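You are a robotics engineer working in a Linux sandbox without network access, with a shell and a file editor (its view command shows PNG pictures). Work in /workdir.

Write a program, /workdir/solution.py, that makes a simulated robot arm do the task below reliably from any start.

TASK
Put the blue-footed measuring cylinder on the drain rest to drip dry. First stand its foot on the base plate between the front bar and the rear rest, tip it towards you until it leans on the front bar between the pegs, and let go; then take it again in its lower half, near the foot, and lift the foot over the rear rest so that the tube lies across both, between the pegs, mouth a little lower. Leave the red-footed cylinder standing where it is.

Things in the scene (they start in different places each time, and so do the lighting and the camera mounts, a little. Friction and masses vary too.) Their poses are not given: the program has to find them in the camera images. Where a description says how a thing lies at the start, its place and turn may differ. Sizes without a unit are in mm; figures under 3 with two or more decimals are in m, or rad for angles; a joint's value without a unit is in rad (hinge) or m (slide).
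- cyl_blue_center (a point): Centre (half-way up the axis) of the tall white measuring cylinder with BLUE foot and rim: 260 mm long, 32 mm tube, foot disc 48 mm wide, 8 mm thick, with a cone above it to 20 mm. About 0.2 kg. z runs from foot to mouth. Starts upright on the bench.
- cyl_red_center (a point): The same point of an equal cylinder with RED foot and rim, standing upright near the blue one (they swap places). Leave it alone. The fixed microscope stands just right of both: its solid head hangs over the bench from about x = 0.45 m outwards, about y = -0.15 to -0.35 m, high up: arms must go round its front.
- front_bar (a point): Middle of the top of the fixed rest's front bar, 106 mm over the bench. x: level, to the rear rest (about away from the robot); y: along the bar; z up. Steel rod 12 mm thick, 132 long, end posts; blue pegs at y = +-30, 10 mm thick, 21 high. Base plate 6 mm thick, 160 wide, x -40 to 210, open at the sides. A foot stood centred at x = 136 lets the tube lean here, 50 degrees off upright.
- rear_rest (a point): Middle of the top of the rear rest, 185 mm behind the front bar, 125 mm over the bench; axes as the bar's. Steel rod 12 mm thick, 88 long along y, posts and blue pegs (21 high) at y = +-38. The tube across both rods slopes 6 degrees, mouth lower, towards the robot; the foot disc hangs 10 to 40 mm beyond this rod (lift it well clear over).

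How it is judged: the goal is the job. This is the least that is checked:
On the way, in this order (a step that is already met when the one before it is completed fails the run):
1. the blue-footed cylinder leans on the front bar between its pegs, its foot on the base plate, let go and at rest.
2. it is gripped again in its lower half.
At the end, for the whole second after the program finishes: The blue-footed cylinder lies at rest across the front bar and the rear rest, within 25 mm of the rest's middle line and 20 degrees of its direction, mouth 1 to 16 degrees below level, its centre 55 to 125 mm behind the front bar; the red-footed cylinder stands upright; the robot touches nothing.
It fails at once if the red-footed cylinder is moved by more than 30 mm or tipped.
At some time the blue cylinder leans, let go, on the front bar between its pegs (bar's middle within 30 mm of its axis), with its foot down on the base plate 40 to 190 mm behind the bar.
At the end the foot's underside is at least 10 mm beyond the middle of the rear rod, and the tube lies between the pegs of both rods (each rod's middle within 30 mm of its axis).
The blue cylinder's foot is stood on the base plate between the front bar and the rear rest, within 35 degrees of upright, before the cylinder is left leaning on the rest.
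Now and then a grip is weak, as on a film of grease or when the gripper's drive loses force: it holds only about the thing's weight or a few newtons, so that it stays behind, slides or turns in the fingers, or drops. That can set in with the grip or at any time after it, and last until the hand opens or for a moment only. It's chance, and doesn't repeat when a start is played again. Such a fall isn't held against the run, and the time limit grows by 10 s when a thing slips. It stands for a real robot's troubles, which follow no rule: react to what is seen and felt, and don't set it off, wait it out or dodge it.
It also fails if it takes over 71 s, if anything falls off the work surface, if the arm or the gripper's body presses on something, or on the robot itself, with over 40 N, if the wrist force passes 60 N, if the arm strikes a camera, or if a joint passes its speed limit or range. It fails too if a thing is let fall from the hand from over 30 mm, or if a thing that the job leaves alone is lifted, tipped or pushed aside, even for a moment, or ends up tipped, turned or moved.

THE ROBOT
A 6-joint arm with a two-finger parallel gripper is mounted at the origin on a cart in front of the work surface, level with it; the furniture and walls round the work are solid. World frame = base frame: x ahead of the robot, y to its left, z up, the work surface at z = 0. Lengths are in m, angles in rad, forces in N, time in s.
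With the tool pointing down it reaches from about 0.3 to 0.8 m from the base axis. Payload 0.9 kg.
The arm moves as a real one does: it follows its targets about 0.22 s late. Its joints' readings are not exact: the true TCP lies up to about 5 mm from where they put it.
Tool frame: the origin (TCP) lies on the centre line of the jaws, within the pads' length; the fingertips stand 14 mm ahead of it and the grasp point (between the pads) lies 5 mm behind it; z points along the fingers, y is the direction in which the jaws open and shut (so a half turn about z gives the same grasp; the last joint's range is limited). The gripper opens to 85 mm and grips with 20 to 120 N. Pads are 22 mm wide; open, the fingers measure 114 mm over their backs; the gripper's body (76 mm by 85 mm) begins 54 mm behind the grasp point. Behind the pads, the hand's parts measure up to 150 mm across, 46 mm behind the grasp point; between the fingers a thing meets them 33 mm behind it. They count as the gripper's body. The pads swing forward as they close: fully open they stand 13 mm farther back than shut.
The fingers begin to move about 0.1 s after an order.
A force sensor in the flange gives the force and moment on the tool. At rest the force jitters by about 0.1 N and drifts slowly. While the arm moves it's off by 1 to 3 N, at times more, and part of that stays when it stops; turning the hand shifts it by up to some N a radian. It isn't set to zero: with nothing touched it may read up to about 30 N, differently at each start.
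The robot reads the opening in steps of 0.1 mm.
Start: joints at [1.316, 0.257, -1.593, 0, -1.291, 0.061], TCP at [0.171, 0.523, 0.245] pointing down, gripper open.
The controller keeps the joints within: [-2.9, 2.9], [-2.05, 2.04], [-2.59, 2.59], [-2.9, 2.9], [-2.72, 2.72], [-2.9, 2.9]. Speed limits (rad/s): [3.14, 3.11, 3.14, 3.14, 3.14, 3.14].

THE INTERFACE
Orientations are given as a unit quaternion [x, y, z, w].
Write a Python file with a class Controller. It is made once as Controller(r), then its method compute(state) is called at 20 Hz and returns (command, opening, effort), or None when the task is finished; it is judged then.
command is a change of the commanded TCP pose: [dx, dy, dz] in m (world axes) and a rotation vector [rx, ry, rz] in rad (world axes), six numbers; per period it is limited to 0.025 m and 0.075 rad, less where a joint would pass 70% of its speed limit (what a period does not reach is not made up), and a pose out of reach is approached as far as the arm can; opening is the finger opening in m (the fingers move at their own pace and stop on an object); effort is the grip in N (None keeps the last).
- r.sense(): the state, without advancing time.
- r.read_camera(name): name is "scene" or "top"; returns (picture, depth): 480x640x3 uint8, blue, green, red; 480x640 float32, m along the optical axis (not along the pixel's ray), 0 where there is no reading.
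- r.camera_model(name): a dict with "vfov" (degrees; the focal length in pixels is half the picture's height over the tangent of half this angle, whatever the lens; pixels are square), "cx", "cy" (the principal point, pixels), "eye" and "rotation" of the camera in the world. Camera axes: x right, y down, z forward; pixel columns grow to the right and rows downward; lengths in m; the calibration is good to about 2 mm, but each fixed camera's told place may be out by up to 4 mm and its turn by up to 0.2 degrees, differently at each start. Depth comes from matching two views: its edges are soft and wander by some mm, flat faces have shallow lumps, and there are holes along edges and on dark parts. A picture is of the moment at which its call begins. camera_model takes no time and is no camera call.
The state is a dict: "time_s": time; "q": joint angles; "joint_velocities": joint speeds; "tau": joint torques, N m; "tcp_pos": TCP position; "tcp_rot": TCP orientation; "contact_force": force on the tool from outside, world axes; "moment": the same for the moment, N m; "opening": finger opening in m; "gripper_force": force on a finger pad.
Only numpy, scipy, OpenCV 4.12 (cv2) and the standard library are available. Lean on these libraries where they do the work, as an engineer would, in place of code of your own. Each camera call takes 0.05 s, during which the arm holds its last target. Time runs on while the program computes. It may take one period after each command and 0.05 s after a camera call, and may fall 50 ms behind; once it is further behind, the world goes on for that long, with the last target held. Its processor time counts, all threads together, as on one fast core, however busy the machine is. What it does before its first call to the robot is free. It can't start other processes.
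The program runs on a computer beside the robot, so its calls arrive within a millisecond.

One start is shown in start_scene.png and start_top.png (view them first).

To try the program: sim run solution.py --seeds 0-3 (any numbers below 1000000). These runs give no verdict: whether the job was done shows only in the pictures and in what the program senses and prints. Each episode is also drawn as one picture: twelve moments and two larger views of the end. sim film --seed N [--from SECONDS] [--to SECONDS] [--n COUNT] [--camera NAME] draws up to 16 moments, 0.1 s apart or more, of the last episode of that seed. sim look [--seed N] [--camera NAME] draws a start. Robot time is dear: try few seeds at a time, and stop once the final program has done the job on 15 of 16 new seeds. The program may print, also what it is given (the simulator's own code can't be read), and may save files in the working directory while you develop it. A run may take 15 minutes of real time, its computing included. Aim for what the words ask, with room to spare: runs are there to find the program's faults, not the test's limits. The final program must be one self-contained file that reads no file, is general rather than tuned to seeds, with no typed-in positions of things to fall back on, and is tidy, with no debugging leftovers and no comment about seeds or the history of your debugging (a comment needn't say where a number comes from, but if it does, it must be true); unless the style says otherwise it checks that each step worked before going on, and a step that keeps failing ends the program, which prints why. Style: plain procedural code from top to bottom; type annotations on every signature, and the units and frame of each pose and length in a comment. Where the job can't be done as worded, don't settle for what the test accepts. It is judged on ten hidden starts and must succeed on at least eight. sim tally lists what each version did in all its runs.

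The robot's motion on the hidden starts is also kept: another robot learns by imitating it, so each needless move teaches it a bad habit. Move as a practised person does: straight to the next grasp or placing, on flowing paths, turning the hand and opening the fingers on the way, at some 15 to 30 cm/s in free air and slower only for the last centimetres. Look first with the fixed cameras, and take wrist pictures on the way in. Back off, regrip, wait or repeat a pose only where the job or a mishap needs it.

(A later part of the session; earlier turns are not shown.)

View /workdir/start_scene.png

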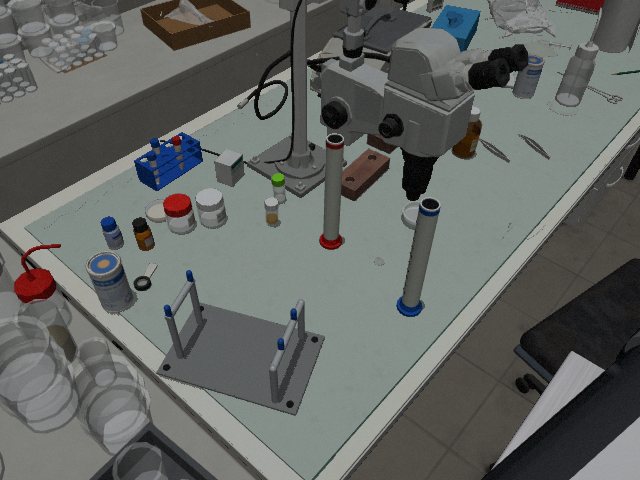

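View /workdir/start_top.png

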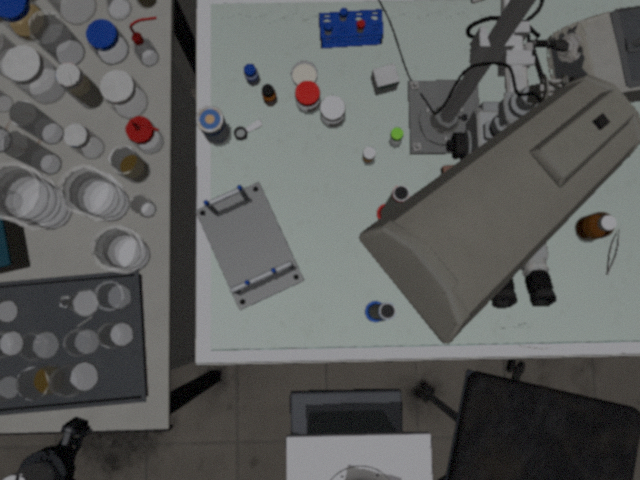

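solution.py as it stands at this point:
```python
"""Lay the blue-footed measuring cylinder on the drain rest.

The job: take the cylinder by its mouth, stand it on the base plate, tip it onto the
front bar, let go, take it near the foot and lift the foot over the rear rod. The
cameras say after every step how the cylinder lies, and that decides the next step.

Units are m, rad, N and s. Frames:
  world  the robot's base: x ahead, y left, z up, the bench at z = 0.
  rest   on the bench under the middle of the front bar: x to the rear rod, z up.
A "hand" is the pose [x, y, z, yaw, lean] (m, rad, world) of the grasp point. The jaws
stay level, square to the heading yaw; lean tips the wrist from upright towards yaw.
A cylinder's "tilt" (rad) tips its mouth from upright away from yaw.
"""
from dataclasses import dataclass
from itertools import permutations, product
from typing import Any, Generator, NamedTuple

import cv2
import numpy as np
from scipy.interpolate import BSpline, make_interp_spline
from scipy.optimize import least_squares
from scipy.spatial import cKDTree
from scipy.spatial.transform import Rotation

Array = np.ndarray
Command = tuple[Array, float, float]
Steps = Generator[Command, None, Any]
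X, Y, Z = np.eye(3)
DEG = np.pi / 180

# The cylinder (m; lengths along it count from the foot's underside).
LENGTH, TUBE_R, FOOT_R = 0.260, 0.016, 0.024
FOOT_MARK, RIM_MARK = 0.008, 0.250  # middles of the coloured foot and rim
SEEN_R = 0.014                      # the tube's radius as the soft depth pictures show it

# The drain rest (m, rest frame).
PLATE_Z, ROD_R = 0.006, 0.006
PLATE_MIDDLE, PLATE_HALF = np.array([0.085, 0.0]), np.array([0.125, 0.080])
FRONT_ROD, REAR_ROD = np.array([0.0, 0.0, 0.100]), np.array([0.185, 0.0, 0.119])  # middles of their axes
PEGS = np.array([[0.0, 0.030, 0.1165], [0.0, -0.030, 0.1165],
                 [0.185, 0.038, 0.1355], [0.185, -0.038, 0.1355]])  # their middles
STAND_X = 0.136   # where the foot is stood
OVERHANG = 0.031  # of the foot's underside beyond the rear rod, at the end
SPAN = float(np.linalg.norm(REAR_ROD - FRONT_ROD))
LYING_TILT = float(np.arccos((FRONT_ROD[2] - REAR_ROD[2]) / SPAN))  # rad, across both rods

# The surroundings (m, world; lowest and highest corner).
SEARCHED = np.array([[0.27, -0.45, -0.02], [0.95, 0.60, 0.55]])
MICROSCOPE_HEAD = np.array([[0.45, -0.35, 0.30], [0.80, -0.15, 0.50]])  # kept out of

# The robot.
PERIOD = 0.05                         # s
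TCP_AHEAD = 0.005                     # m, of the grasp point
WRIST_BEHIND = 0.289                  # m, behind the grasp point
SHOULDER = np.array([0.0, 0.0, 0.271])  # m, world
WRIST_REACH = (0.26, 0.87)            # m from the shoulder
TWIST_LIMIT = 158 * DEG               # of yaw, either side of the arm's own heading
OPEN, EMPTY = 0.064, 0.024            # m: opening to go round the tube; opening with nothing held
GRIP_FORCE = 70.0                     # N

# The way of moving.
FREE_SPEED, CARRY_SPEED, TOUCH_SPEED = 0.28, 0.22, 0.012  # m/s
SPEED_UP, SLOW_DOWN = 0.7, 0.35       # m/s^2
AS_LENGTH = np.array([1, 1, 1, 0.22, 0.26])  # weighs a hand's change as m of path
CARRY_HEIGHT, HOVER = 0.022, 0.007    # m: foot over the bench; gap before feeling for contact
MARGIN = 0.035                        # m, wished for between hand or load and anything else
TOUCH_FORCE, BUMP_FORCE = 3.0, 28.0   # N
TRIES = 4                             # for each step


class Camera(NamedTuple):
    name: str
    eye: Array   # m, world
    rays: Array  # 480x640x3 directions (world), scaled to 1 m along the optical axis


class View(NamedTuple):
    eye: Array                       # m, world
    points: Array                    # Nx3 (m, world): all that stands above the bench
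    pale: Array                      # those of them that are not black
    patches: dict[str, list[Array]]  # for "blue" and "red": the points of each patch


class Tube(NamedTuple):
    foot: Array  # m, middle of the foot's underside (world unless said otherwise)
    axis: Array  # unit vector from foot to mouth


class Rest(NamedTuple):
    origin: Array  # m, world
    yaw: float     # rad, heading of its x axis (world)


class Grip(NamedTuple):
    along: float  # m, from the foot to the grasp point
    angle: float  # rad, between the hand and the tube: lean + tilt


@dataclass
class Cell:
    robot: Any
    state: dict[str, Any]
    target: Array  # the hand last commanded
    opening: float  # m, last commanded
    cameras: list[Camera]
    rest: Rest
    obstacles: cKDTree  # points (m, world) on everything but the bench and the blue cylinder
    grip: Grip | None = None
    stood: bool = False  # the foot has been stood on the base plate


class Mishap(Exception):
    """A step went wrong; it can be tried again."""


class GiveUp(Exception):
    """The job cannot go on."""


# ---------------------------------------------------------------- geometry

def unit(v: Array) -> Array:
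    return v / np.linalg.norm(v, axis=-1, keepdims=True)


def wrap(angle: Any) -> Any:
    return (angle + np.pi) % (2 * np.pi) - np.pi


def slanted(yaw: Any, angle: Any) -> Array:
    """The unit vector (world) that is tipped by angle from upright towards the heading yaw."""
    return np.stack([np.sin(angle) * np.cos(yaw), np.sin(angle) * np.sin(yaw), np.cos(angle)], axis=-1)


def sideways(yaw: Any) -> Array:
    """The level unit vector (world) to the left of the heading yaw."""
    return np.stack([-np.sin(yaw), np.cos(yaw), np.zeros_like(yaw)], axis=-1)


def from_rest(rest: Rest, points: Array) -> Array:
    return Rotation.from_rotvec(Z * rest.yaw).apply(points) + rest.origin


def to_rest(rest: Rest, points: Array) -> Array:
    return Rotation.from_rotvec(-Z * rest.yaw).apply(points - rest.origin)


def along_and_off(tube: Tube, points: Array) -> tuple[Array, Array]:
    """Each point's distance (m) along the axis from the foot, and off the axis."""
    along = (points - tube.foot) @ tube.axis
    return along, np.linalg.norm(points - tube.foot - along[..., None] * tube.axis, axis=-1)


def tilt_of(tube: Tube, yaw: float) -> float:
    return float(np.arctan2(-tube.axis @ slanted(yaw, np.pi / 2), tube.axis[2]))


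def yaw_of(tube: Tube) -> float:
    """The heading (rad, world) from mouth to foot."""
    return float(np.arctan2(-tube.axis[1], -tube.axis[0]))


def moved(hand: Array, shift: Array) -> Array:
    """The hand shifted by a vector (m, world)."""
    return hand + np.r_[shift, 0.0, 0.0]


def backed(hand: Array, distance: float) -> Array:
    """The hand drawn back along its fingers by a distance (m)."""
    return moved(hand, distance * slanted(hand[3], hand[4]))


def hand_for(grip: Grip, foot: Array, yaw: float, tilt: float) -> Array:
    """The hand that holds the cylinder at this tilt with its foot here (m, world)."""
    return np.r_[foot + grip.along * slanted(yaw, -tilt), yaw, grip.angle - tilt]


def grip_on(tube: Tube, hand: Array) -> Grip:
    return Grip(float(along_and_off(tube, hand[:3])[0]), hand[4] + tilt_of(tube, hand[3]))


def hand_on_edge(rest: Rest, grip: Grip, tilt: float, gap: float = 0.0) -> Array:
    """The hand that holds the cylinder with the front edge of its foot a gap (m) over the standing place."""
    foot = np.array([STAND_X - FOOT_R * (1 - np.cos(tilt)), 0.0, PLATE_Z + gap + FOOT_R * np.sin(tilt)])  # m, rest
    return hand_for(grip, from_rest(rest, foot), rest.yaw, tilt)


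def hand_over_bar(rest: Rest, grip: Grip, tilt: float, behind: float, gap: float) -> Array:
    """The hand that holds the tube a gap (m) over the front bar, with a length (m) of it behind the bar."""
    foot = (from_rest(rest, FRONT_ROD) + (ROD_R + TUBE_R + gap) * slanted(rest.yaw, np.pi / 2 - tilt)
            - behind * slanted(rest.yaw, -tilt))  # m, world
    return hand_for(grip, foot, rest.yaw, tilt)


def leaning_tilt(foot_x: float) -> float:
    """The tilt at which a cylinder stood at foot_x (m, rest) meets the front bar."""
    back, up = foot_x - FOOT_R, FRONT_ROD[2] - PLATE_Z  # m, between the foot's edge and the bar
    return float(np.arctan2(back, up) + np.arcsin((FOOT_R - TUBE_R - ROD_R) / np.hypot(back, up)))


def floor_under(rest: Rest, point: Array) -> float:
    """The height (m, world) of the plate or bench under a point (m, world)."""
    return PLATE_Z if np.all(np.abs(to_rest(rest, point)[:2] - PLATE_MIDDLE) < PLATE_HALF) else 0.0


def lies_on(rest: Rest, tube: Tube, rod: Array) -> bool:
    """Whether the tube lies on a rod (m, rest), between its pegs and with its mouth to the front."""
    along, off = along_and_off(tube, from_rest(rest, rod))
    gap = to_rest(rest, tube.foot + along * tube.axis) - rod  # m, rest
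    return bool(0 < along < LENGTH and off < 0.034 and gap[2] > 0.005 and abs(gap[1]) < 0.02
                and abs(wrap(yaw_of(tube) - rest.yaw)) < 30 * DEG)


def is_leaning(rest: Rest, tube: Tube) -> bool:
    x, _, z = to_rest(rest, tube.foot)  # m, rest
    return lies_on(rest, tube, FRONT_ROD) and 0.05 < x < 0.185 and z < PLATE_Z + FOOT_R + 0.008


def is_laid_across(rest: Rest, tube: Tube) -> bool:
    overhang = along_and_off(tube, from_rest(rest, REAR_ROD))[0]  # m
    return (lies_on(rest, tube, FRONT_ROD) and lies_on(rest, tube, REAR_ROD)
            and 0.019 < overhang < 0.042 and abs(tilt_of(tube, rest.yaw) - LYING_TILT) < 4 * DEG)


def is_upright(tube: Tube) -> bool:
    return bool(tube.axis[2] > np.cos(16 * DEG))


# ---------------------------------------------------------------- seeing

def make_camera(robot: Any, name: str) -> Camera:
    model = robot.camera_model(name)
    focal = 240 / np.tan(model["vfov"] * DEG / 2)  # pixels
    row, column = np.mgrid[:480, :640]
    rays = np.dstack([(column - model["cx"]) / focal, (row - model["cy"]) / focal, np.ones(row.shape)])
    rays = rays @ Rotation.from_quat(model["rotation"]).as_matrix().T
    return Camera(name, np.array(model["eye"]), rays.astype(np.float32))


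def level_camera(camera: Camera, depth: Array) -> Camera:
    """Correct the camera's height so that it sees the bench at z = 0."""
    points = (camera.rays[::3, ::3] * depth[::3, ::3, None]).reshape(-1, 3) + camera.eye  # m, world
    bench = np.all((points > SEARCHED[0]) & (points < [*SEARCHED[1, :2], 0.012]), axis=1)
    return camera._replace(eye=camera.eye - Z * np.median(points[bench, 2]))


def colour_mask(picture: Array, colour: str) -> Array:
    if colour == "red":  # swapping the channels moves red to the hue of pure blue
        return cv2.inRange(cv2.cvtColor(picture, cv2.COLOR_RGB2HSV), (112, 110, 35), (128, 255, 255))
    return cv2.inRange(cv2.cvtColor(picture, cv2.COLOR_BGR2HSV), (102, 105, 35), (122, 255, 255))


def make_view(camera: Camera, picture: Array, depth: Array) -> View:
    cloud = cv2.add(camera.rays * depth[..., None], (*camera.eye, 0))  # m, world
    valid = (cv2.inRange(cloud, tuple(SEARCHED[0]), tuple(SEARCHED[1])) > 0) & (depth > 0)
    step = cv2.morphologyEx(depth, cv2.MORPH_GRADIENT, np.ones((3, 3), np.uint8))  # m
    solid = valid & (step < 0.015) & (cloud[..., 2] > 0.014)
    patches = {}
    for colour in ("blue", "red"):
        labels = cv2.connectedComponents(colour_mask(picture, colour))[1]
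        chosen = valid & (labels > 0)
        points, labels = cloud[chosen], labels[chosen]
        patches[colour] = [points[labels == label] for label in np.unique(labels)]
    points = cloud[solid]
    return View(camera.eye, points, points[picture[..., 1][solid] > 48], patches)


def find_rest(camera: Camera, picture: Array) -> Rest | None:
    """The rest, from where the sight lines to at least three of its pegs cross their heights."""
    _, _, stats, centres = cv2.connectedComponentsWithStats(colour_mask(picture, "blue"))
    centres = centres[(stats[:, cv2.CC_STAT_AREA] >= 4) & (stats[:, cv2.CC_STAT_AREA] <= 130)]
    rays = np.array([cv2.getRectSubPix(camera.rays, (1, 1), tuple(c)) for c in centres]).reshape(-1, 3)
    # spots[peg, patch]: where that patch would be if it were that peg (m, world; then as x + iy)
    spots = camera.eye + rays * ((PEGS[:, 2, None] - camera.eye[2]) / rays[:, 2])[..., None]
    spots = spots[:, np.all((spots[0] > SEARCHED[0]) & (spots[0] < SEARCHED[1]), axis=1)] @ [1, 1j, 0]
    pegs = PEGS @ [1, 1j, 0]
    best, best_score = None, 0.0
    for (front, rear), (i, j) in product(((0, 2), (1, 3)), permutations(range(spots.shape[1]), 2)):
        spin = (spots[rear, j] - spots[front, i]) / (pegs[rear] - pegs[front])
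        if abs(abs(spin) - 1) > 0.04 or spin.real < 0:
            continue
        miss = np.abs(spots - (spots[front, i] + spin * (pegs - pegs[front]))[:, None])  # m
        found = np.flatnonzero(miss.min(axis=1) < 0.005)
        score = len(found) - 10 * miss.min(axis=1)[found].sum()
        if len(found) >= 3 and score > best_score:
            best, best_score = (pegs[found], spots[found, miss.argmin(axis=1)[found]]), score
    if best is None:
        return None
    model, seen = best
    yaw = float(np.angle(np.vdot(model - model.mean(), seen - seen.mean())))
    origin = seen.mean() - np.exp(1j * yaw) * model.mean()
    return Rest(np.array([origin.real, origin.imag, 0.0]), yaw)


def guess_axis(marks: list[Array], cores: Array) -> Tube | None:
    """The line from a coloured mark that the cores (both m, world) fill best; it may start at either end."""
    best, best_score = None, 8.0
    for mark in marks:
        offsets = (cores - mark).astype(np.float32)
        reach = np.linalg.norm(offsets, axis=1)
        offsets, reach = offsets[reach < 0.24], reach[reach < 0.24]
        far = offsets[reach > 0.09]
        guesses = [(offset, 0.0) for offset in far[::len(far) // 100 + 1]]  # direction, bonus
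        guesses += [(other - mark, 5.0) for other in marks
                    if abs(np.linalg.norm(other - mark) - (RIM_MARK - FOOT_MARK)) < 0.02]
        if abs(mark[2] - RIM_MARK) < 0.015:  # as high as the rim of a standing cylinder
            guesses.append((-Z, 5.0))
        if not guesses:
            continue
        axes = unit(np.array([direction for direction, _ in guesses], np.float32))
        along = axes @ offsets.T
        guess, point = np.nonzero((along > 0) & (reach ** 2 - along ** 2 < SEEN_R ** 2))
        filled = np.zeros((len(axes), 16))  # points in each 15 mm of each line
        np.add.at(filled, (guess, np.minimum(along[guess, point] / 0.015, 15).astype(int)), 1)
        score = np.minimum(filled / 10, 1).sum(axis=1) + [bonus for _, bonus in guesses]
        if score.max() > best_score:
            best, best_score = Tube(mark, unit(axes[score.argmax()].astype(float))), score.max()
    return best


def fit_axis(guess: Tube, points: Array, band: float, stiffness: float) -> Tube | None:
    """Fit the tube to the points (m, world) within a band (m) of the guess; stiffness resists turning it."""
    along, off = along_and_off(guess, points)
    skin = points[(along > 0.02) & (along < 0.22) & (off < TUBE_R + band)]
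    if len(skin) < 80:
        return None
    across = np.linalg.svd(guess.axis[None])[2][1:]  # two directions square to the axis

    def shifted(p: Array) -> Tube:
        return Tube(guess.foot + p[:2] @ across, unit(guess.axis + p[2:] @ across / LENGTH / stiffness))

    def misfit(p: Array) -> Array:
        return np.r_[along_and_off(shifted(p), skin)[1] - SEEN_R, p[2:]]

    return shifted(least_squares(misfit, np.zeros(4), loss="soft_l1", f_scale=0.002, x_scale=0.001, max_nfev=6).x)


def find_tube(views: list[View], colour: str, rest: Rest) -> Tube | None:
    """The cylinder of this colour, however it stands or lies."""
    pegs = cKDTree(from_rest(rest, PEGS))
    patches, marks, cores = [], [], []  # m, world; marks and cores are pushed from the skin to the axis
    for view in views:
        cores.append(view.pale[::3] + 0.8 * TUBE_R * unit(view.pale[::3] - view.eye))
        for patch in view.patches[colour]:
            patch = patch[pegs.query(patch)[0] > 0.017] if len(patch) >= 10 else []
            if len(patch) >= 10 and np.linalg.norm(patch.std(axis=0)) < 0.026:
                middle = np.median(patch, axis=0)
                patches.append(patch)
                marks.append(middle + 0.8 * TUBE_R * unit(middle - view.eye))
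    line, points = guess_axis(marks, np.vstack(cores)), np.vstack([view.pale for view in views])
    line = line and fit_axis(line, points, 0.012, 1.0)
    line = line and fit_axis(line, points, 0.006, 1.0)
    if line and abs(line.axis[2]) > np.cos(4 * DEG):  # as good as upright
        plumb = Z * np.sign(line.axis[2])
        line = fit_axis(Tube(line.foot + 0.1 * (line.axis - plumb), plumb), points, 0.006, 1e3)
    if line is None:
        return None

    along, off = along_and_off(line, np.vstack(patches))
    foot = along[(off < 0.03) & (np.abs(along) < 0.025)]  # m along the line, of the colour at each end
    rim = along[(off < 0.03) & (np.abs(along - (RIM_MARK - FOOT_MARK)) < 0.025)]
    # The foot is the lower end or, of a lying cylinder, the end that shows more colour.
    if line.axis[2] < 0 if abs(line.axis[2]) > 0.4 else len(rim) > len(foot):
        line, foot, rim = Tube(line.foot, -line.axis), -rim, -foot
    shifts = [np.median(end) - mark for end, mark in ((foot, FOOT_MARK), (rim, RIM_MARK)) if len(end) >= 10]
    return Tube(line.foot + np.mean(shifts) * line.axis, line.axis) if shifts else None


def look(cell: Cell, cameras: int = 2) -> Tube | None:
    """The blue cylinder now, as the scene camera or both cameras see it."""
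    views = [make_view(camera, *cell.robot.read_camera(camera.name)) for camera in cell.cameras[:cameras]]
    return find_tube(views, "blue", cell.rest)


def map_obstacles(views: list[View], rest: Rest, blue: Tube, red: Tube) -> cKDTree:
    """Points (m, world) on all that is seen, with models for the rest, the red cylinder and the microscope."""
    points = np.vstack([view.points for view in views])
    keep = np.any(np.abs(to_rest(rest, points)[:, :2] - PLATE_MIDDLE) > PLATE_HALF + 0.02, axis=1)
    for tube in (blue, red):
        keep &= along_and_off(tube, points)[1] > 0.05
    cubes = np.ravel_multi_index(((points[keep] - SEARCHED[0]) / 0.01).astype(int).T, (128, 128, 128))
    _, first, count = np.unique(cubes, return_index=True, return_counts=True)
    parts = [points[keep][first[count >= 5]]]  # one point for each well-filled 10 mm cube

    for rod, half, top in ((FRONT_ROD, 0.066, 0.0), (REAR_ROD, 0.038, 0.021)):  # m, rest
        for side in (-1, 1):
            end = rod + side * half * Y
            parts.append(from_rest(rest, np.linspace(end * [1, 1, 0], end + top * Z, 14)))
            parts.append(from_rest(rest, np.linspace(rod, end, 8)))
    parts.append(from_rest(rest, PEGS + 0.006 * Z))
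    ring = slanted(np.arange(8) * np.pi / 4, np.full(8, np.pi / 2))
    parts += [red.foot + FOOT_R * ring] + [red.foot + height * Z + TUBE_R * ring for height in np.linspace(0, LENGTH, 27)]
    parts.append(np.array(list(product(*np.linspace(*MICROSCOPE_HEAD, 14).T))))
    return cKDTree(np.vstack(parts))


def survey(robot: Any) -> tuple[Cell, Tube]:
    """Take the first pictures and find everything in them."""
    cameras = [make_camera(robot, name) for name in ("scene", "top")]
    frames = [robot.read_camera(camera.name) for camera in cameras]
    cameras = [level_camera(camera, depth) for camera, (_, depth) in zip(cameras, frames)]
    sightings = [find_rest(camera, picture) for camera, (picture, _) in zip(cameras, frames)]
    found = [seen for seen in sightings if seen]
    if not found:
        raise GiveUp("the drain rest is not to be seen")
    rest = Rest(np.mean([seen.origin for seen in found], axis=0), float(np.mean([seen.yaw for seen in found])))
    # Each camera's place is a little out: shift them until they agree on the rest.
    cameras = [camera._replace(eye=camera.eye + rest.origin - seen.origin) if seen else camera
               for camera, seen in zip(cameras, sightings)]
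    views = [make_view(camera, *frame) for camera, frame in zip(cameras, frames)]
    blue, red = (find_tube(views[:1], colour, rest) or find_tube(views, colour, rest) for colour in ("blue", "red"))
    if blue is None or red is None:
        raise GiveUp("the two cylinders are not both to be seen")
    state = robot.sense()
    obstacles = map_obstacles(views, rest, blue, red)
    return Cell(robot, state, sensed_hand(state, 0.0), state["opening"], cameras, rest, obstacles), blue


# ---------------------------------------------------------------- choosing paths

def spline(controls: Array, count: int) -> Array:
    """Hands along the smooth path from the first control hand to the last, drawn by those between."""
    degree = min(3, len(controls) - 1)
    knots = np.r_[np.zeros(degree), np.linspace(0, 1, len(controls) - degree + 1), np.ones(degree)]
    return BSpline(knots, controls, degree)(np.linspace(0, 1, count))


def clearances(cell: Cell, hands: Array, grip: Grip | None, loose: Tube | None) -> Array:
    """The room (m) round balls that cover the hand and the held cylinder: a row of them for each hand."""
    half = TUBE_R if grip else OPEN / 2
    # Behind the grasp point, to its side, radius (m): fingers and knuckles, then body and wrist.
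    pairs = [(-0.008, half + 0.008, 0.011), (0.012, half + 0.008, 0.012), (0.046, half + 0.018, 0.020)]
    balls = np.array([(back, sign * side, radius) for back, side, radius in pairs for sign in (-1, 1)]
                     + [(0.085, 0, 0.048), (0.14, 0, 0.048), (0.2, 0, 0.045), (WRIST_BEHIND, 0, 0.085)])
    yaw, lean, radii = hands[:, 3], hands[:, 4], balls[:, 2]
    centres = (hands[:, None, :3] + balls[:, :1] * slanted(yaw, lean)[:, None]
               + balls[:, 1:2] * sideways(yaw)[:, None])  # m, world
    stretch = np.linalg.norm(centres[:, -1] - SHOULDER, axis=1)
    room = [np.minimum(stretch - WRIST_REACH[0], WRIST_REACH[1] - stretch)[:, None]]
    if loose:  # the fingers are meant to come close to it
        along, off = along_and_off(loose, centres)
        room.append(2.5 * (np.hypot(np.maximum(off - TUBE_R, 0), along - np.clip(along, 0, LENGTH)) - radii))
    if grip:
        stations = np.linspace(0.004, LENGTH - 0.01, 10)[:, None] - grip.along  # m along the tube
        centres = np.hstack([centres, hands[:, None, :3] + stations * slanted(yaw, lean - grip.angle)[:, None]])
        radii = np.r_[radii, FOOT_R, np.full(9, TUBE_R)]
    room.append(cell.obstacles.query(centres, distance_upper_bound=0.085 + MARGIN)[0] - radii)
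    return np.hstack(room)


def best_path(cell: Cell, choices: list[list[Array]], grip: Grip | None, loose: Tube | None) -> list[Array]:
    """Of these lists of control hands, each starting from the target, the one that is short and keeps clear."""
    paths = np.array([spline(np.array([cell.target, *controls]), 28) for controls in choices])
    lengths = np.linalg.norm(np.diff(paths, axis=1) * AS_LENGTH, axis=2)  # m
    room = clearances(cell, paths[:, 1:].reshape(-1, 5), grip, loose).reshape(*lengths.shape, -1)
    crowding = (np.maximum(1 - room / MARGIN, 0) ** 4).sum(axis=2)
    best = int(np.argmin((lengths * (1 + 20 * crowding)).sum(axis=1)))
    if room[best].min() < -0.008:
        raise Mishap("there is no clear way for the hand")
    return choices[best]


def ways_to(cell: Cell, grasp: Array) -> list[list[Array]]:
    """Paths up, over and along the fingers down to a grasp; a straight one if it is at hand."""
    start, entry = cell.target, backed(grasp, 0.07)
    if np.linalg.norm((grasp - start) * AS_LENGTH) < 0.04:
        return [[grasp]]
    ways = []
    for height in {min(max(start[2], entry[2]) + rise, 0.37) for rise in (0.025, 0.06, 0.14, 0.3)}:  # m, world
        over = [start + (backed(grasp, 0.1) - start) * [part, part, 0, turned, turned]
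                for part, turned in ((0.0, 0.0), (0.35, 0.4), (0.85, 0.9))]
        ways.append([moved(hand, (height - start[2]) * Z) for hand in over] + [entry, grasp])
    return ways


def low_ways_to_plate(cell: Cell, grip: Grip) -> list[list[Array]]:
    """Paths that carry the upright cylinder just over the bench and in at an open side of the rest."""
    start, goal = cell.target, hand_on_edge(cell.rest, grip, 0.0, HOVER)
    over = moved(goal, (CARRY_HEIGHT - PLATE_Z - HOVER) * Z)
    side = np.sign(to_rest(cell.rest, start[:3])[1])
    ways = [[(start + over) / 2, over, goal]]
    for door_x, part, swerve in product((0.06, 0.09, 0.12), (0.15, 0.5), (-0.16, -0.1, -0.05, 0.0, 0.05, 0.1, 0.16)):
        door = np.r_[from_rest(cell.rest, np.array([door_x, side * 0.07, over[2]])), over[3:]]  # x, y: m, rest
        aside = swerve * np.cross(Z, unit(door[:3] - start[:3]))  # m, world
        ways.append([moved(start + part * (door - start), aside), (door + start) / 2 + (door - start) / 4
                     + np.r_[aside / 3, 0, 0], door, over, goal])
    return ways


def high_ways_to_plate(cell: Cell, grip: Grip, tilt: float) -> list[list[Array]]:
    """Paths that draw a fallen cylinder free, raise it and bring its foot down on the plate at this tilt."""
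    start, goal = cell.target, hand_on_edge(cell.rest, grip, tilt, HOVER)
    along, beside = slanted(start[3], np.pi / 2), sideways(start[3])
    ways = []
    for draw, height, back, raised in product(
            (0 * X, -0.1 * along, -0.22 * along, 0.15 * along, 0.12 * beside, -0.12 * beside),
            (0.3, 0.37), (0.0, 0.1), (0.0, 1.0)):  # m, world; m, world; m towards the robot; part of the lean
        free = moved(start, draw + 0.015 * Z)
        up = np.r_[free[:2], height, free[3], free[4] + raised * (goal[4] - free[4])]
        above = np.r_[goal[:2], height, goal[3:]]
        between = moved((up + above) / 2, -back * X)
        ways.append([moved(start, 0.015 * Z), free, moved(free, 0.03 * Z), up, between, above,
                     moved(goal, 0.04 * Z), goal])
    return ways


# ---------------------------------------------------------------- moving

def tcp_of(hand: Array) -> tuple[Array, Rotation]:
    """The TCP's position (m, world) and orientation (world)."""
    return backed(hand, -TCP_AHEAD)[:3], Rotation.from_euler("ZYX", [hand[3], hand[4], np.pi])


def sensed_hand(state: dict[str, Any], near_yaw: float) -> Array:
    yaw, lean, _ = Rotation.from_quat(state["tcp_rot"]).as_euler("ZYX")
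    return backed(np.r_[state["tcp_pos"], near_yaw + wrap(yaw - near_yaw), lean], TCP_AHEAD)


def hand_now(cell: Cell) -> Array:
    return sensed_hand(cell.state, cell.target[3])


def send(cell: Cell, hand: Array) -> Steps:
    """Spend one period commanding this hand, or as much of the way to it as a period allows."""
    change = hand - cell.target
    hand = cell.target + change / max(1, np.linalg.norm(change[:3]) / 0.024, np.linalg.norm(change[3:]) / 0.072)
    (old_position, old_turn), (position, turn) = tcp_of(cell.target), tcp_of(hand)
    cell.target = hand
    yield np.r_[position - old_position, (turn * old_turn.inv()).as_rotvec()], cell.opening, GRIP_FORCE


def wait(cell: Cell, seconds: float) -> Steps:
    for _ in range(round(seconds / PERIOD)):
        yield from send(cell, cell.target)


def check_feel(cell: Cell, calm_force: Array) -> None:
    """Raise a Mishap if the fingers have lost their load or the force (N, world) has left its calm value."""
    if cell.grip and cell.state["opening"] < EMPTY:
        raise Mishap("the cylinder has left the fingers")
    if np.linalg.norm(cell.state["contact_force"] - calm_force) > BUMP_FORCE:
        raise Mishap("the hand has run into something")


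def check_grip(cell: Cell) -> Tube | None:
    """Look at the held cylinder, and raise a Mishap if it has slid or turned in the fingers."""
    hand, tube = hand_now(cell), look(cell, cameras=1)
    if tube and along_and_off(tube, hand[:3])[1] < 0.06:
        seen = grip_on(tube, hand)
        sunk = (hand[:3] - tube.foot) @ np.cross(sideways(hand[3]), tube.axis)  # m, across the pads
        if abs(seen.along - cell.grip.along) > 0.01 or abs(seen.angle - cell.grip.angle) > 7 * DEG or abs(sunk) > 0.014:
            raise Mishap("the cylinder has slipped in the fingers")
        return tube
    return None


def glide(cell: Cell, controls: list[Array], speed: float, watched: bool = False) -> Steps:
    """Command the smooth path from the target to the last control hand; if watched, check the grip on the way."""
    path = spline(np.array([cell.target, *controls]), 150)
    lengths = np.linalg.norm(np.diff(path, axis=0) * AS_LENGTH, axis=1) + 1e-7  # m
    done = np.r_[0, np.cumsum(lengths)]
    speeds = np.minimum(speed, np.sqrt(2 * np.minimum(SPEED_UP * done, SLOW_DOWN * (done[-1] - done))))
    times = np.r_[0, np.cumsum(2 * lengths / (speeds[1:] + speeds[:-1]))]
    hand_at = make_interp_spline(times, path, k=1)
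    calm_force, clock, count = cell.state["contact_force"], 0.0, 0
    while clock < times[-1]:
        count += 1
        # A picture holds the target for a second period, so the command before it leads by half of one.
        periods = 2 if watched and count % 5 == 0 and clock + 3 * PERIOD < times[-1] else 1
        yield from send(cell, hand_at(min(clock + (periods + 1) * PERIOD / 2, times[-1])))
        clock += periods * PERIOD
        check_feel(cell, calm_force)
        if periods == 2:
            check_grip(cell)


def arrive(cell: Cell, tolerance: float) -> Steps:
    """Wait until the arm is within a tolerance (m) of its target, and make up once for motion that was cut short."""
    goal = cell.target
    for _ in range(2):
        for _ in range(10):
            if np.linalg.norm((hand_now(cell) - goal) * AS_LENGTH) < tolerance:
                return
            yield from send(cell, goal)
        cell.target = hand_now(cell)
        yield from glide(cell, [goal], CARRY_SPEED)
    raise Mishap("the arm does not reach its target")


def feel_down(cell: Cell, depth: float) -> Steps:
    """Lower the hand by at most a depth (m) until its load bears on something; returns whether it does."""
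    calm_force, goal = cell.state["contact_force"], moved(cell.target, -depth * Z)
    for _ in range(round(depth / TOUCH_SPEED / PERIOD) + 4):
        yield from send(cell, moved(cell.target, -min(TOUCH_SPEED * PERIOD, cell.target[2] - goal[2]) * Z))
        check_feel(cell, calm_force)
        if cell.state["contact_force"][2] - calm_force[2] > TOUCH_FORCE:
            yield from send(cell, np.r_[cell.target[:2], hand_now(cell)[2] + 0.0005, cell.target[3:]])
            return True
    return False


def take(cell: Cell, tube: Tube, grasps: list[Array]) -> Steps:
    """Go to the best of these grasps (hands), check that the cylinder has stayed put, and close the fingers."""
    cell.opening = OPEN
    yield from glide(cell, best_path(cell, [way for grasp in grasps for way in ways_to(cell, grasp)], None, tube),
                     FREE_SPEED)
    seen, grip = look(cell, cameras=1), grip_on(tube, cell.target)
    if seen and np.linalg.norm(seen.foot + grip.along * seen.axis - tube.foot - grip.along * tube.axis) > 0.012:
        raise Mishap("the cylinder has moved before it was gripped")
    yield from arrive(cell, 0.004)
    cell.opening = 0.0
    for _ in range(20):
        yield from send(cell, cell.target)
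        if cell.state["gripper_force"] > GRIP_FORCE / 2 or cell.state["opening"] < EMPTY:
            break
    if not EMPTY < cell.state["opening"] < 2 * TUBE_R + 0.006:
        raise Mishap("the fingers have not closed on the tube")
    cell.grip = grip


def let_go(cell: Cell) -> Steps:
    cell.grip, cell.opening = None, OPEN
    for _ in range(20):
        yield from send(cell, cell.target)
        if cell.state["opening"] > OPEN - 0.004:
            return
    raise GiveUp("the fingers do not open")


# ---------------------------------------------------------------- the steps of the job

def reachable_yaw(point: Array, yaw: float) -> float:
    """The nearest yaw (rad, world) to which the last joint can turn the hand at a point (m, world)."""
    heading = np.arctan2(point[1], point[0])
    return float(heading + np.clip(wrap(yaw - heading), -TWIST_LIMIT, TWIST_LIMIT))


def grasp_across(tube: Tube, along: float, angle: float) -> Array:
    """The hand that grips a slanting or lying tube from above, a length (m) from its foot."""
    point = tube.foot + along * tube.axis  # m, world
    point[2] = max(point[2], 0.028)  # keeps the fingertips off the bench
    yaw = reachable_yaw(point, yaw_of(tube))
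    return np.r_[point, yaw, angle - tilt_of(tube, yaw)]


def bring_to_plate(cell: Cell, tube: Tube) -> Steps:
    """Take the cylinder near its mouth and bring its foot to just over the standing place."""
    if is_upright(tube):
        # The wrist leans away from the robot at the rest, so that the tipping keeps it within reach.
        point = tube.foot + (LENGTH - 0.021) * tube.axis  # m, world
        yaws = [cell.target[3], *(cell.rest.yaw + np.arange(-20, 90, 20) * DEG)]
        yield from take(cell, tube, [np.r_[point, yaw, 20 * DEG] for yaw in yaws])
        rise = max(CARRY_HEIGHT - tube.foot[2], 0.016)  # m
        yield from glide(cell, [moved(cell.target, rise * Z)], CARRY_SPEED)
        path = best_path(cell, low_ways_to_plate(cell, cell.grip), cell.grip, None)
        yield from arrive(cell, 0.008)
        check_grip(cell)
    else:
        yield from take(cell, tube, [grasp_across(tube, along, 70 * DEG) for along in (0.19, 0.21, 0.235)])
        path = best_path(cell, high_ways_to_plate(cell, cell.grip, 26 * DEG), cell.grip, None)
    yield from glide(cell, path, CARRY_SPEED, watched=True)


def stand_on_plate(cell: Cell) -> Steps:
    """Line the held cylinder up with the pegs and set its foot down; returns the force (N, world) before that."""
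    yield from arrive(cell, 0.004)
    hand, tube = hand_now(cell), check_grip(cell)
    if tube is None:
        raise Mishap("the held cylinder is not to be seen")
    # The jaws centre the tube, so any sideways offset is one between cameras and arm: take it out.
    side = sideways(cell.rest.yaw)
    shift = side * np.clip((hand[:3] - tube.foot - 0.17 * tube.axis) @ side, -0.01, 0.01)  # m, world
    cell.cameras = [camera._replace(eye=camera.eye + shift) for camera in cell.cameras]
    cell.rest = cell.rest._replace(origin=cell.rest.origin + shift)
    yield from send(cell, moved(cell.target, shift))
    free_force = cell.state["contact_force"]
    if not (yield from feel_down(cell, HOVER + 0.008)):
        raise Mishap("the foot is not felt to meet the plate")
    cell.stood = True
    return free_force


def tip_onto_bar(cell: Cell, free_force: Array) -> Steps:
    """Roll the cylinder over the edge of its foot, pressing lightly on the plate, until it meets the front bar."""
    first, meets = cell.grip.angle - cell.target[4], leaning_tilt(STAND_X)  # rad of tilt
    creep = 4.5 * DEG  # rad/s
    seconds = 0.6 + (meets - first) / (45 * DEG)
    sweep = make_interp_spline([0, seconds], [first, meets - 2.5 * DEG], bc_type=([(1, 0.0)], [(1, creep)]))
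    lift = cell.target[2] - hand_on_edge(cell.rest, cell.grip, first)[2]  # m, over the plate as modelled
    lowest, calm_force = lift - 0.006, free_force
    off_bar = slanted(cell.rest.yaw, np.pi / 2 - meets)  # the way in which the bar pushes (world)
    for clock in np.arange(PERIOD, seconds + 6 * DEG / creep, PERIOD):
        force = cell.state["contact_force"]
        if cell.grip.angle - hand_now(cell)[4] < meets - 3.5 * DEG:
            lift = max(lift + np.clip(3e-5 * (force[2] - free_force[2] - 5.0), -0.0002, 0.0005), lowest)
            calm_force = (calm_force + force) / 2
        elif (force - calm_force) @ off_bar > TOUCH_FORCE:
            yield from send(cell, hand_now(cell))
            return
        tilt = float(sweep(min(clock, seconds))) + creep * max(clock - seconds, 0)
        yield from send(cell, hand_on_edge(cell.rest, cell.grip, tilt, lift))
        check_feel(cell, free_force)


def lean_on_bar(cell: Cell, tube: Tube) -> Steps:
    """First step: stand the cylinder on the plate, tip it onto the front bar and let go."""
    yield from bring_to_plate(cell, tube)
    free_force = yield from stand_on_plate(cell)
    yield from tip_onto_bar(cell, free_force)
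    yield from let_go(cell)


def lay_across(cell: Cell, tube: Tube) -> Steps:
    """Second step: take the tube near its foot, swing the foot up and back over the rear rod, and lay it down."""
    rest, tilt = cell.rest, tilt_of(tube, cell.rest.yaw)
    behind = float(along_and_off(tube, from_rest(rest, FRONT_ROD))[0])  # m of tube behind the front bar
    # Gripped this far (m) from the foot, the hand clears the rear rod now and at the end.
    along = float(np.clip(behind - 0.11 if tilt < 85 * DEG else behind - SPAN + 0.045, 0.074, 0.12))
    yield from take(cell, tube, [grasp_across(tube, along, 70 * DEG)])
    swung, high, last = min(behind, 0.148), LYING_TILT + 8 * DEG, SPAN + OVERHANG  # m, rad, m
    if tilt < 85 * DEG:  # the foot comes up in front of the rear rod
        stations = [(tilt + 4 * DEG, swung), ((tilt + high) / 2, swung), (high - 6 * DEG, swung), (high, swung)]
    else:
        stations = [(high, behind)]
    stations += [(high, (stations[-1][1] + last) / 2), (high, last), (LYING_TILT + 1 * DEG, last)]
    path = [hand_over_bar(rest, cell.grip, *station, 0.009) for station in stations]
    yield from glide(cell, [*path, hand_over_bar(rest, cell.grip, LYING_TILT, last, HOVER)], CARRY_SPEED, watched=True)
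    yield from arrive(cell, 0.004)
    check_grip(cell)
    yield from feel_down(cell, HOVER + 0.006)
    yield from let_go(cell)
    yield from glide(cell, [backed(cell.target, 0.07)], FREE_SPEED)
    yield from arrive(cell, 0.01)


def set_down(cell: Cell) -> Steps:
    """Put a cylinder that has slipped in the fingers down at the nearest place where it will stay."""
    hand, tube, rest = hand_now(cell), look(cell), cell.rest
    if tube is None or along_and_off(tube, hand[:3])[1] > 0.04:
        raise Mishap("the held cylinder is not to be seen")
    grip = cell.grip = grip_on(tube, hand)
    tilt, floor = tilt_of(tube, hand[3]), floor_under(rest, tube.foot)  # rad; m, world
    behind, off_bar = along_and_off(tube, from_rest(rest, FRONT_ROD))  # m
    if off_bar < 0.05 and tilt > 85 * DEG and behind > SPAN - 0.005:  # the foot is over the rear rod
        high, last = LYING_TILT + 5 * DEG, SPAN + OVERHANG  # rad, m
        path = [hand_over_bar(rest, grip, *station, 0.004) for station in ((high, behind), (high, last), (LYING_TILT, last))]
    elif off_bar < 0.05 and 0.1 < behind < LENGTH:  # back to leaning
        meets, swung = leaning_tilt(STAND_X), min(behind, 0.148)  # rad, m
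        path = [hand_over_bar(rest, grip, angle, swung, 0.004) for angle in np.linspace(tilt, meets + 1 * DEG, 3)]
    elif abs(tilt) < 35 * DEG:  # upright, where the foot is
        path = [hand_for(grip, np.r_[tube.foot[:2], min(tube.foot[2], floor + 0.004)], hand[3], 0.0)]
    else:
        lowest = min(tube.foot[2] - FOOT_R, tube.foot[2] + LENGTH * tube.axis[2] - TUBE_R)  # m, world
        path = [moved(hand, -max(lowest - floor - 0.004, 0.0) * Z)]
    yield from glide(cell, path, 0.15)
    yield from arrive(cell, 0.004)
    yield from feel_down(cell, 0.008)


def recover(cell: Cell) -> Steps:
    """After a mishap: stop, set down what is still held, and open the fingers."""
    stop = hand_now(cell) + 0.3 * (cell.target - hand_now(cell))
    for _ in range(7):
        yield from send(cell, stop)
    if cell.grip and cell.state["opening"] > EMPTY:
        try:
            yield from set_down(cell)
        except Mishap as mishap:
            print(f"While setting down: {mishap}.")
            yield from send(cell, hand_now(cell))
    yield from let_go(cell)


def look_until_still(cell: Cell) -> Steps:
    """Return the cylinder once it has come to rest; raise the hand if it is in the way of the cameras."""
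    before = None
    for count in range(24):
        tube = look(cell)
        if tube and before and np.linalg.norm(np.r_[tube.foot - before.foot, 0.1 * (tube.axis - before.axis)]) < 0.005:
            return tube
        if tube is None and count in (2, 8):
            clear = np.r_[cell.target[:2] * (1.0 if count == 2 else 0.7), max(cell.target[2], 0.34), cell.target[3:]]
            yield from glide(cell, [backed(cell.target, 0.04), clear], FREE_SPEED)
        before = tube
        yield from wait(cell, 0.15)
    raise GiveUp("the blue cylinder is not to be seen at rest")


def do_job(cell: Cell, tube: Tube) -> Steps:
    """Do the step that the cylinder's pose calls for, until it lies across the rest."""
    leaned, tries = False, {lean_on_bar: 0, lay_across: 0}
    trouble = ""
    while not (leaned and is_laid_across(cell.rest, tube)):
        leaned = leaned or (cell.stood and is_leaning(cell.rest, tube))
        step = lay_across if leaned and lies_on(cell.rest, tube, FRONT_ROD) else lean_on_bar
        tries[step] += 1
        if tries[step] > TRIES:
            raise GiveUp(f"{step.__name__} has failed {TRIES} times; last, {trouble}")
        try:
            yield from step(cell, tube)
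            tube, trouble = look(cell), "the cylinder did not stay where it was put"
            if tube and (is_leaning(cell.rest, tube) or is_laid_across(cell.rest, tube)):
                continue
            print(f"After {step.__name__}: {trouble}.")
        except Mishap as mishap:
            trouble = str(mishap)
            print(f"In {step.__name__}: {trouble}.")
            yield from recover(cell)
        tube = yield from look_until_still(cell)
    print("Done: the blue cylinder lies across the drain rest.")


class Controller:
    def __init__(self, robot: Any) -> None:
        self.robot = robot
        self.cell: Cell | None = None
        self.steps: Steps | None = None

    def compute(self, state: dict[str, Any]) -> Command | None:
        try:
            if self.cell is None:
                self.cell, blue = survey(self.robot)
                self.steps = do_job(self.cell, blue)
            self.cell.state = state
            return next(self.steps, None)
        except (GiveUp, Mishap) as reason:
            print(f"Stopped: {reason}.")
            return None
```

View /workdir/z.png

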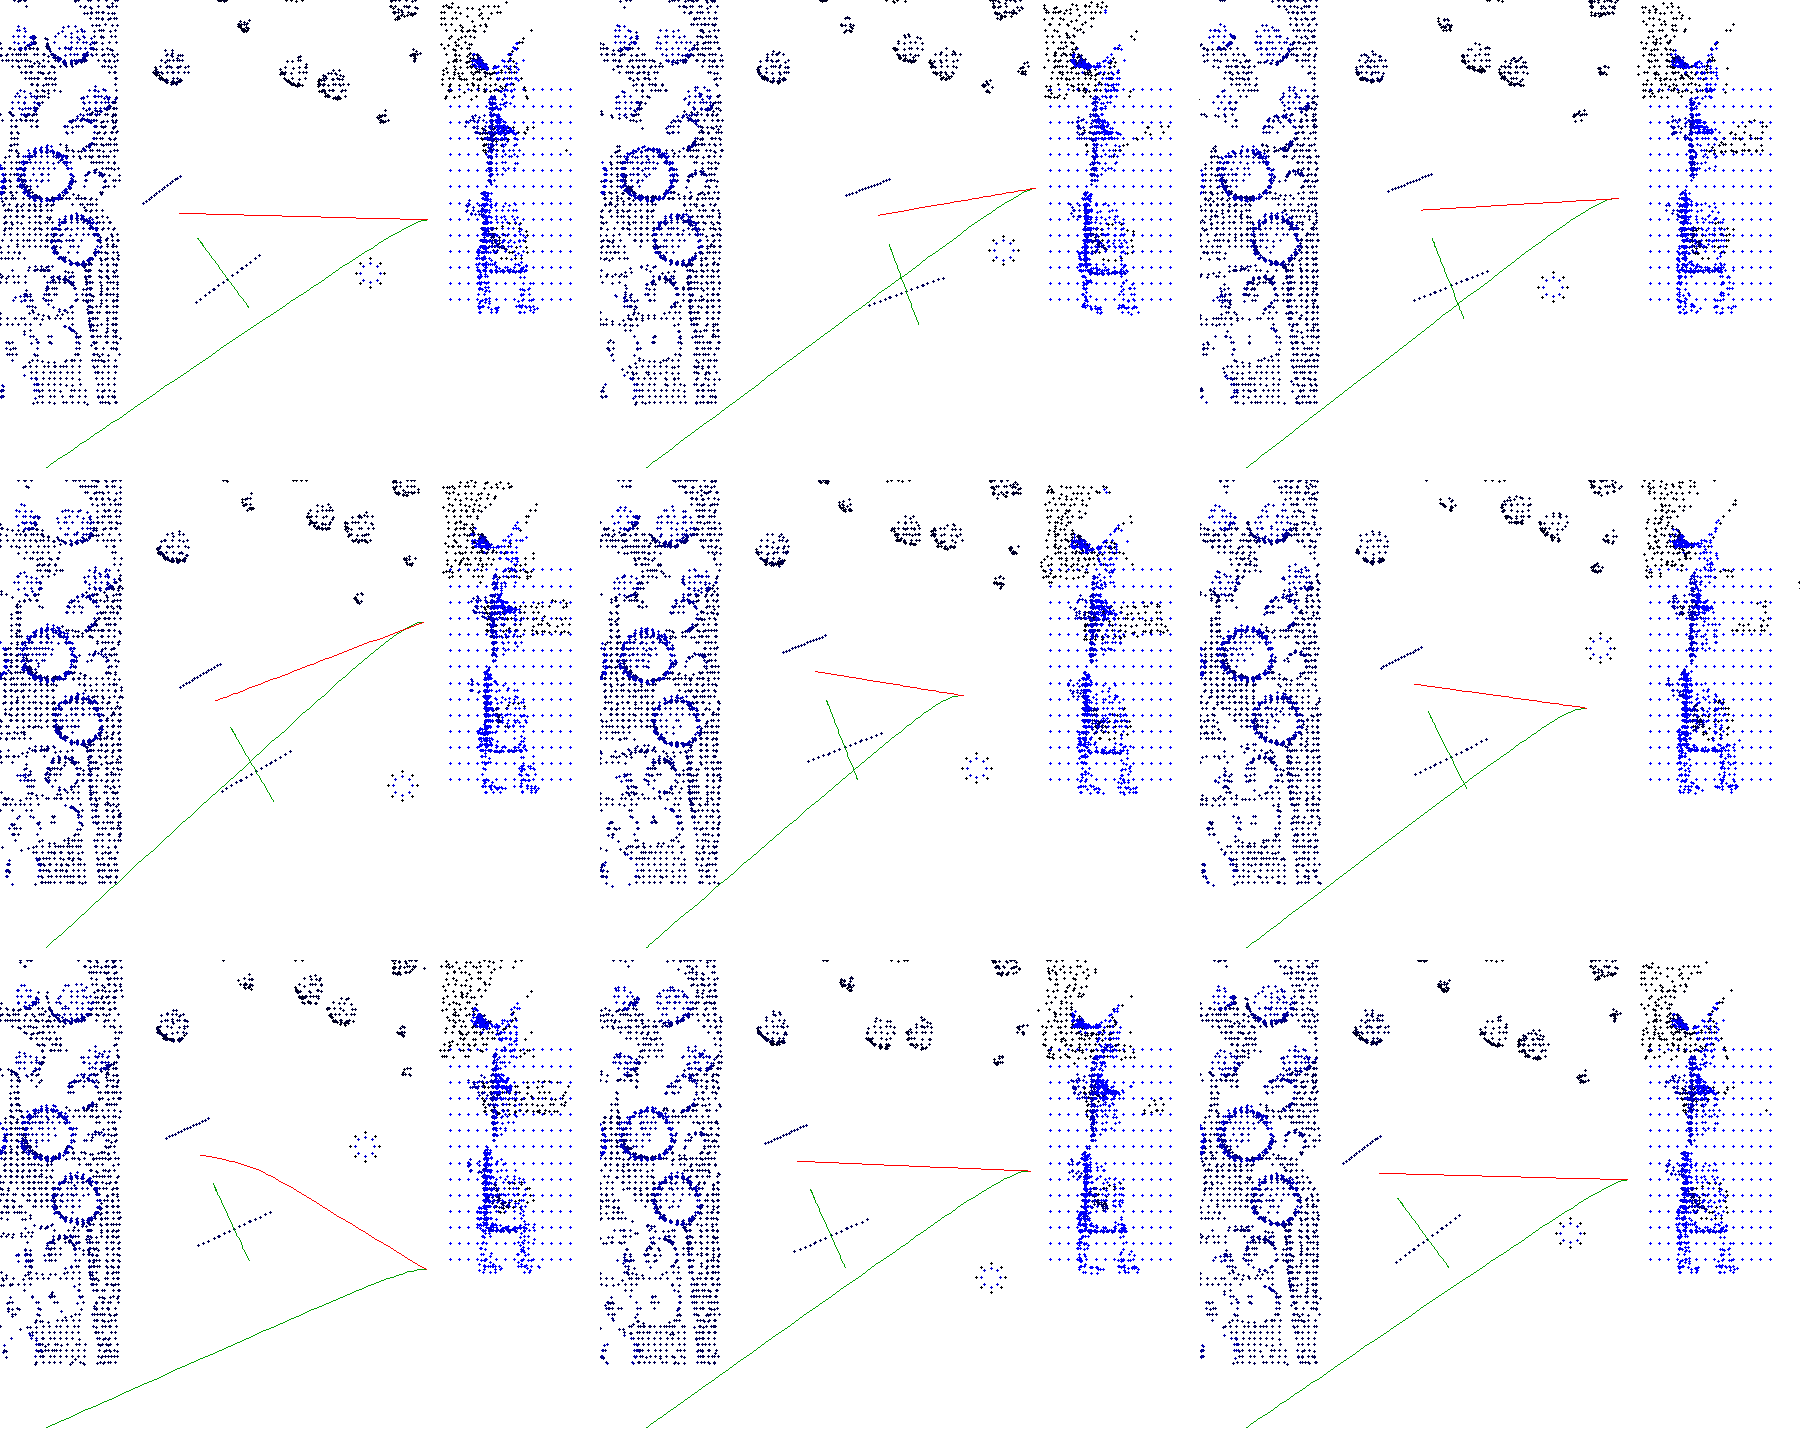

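```bash
cd /workdir; sed -i 's/room\[best\].min() < -0.008/room[best].min() < -0.015/' solution.py
cat > tail.py <<'E'

import pickle as _p, sys as _s
np.set_printoptions(precision=1,suppress=True,linewidth=200)
_L=[];_look=look;_W=[]
def look(cell,cameras=2):
    h=hand_now(cell);T=_look(cell,cameras);who=_s._getframe(1).f_code.co_name;t=cell.state['time_s']
    if T is None: print('%.2f'%t,who,'None');return T
    g=grip_on(T,h)
    if who=='check_grip':
        _W.append([(g.along-cell.grip.along)*1e3,(g.angle-cell.grip.angle)/DEG,(h[:3]-T.foot)@np.cross(sideways(h[3]),T.axis)*1e3,(h[:3]-T.foot-g.along*T.axis)@sideways(h[3])*1e3])
        if abs(_W[-1][0])>6 or abs(_W[-1][1])>4 or abs(_W[-1][2])>9: print('%.2f'%t,'watch',np.array(_W[-1]))
    else: print('%.2f'%t,who,to_rest(cell.rest,T.foot)*1e3,'tilt %.1f yaw %.1f'%(np.arccos(T.axis[2])/DEG,wrap(yaw_of(T)-cell.rest.yaw)/DEG))
    return T
def _tr(f):
    def g(cell,*a,**k):
        t=cell.state['time_s'];z=hand_now(cell);r=yield from f(cell,*a,**k)
        print('%.2f-%.2f'%(t,cell.state['time_s']),f.__name__,r if isinstance(r,bool) else '','dz %.1f'%((hand_now(cell)[2]-z[2])*1e3),'tilt %.1f'%((cell.grip.angle-hand_now(cell)[4])/DEG) if cell.grip else '');return r
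    return g
feel_down=_tr(feel_down);tip_onto_bar=_tr(tip_onto_bar);set_down=_tr(set_down)
_C=Controller
class Controller(_C):
    def compute(s,st):
        o=_C.compute(s,st);c=s.cell
        if not _L: print('rest',c.rest.origin*1e3,'%.1f'%(c.rest.yaw/DEG))
        if o is not None and 'FAULT' in globals(): o=FAULT(c,st,o)
        _L.append((st,c.target,c.opening))
        if o is None:
            print('watch max',np.abs(_W).max(0),len(_W),'q range',np.degrees([l[0]['q'] for l in _L]).min(0),np.degrees([l[0]['q'] for l in _L]).max(0))
            _p.dump(_L,open('/workdir/logs/%d.pkl'%(c.rest.origin[0]*1e4),'wb'))
        return o
E
mkdir -p logs; cat solution.py tail.py > a.py; sim run a.py --seeds 0,1,3
```

```text
seed 0: ran (20.21 s, 0.06 s of it while the program computed)
  peaks (forces smoothed over 0.04 s; joint_speed as a share of its limit): {'wrist_N': 14.84, 'joint_speed': 0.34}
  printed:
    rest [463.7  88.9   0. ] 20.2
    3.91 take [  88.1 -260.7    1.4] tilt 0.0 yaw -66.8
    7.66-8.41 feel_down True dz -6.2 tilt 0.1
    8.41-11.46 tip_onto_bar  dz -74.6 tilt 53.3
    11.81 do_job [126.6   2.9  24.4] tilt 50.3 yaw 0.8
    13.91 take [128.4   2.1  24.3] tilt 50.9 yaw 0.6
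    16.66-17.66 feel_down True dz -7.7 tilt 96.1
    18.81 do_job [216.3  -0.8 144.4] tilt 95.5 yaw -0.3
    Done: the blue cylinder lies across the drain rest.
    watch max [3.6 1.1 3.  1.4] 16 q range [   0.1  -21.4 -141.7  -21.1 -100.6  -93.9] [ 75.4  37.2 -62.2  13.2 -21.4   3.5]
seed 1: ran (20.27 s, 0.07 s of it while the program computed)
  peaks (forces smoothed over 0.04 s; joint_speed as a share of its limit): {'wrist_N': 14.84, 'joint_speed': 0.37}
  printed:
    rest [485. 220.   0.] 36.4
    3.82 take [-118.7 -325.6    1.2] tilt 0.0 yaw -99.9
    7.77-8.52 feel_down True dz -5.6 tilt 0.1
    8.52-11.57 tip_onto_bar  dz -76.3 tilt 53.4
    11.92 do_job [132.5  -2.2  25.6] tilt 52.0 yaw -0.1
    14.02 take [131.6  -3.   23.7] tilt 51.2 yaw -0.3
    16.67 watch [ 108.3 -179.4   -1.8    2.3]
    In lay_across: the cylinder has slipped in the fingers.
    17.07 set_down [214.3  -2.1 151.9] tilt 97.0 yaw -0.1
    17.87-18.27 feel_down True dz -2.9 tilt 95.9
    17.07-18.27 set_down  dz -5.1 tilt 95.9
    18.62 look_until_still [213.8  -2.4 145.5] tilt 95.9 yaw 0.2
    18.87 look_until_still [213.6  -3.5 145.7] tilt 96.0 yaw -0.3
    Done: the blue cylinder lies across the drain rest.
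    watch max [108.3 179.4   2.5   3.3] 17 q range [   1.6   -9.7 -132.7  -21.4 -106.5  -88.1] [ 75.4  47.4 -46.   21.2 -24.    3.5]
seed 3: ran (20.07 s, 0.07 s of it while the program computed)
  peaks (forces smoothed over 0.04 s; joint_speed as a share of its limit): {'wrist_N': 14.14, 'joint_speed': 0.35}
  printed:
    rest [464.  172.8   0. ] 30.1
    4.03 take [  76.5 -365.1    2. ] tilt 0.0 yaw 78.2
    7.88-8.53 feel_down True dz -4.8 tilt 0.1
    8.53-11.57 tip_onto_bar  dz -77.1 tilt 53.3
    11.93 do_job [130.6   0.3  24.5] tilt 51.4 yaw 0.9
    14.03 take [130.    0.4  23.5] tilt 50.9 yaw 0.8
    16.02 watch [1.  4.1 1.7 2.7]
    16.32 watch [ 109.7 -176.3   -0.6    3.2]
    In lay_across: the cylinder has slipped in the fingers.
    16.73 set_down [197.7  -1.5 170.2] tilt 103.4 yaw 0.5
    17.57-18.07 feel_down True dz -3.8 tilt 95.9
    16.73-18.07 set_down  dz -16.5 tilt 95.9
    18.43 look_until_still [213.3  -2.9 144.9] tilt 95.9 yaw -0.0
    18.68 look_until_still [213.1  -3.1 145.8] tilt 96.1 yaw -0.1
    Done: the blue cylinder lies across the drain rest.
    watch max [109.7 176.3   4.6   4. ] 16 q range [   1.9  -16.9 -138.7  -20.3 -102.7  -85. ] [ 75.4  40.8 -56.4  14.8 -22.1   3.5]
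seed 0 drawn, picture: /workdir/pics/film_12_0.png
seed 1 drawn, picture: /workdir/pics/film_12_1.png
seed 3 drawn, picture: /workdir/pics/film_12_3.png
3 run
```

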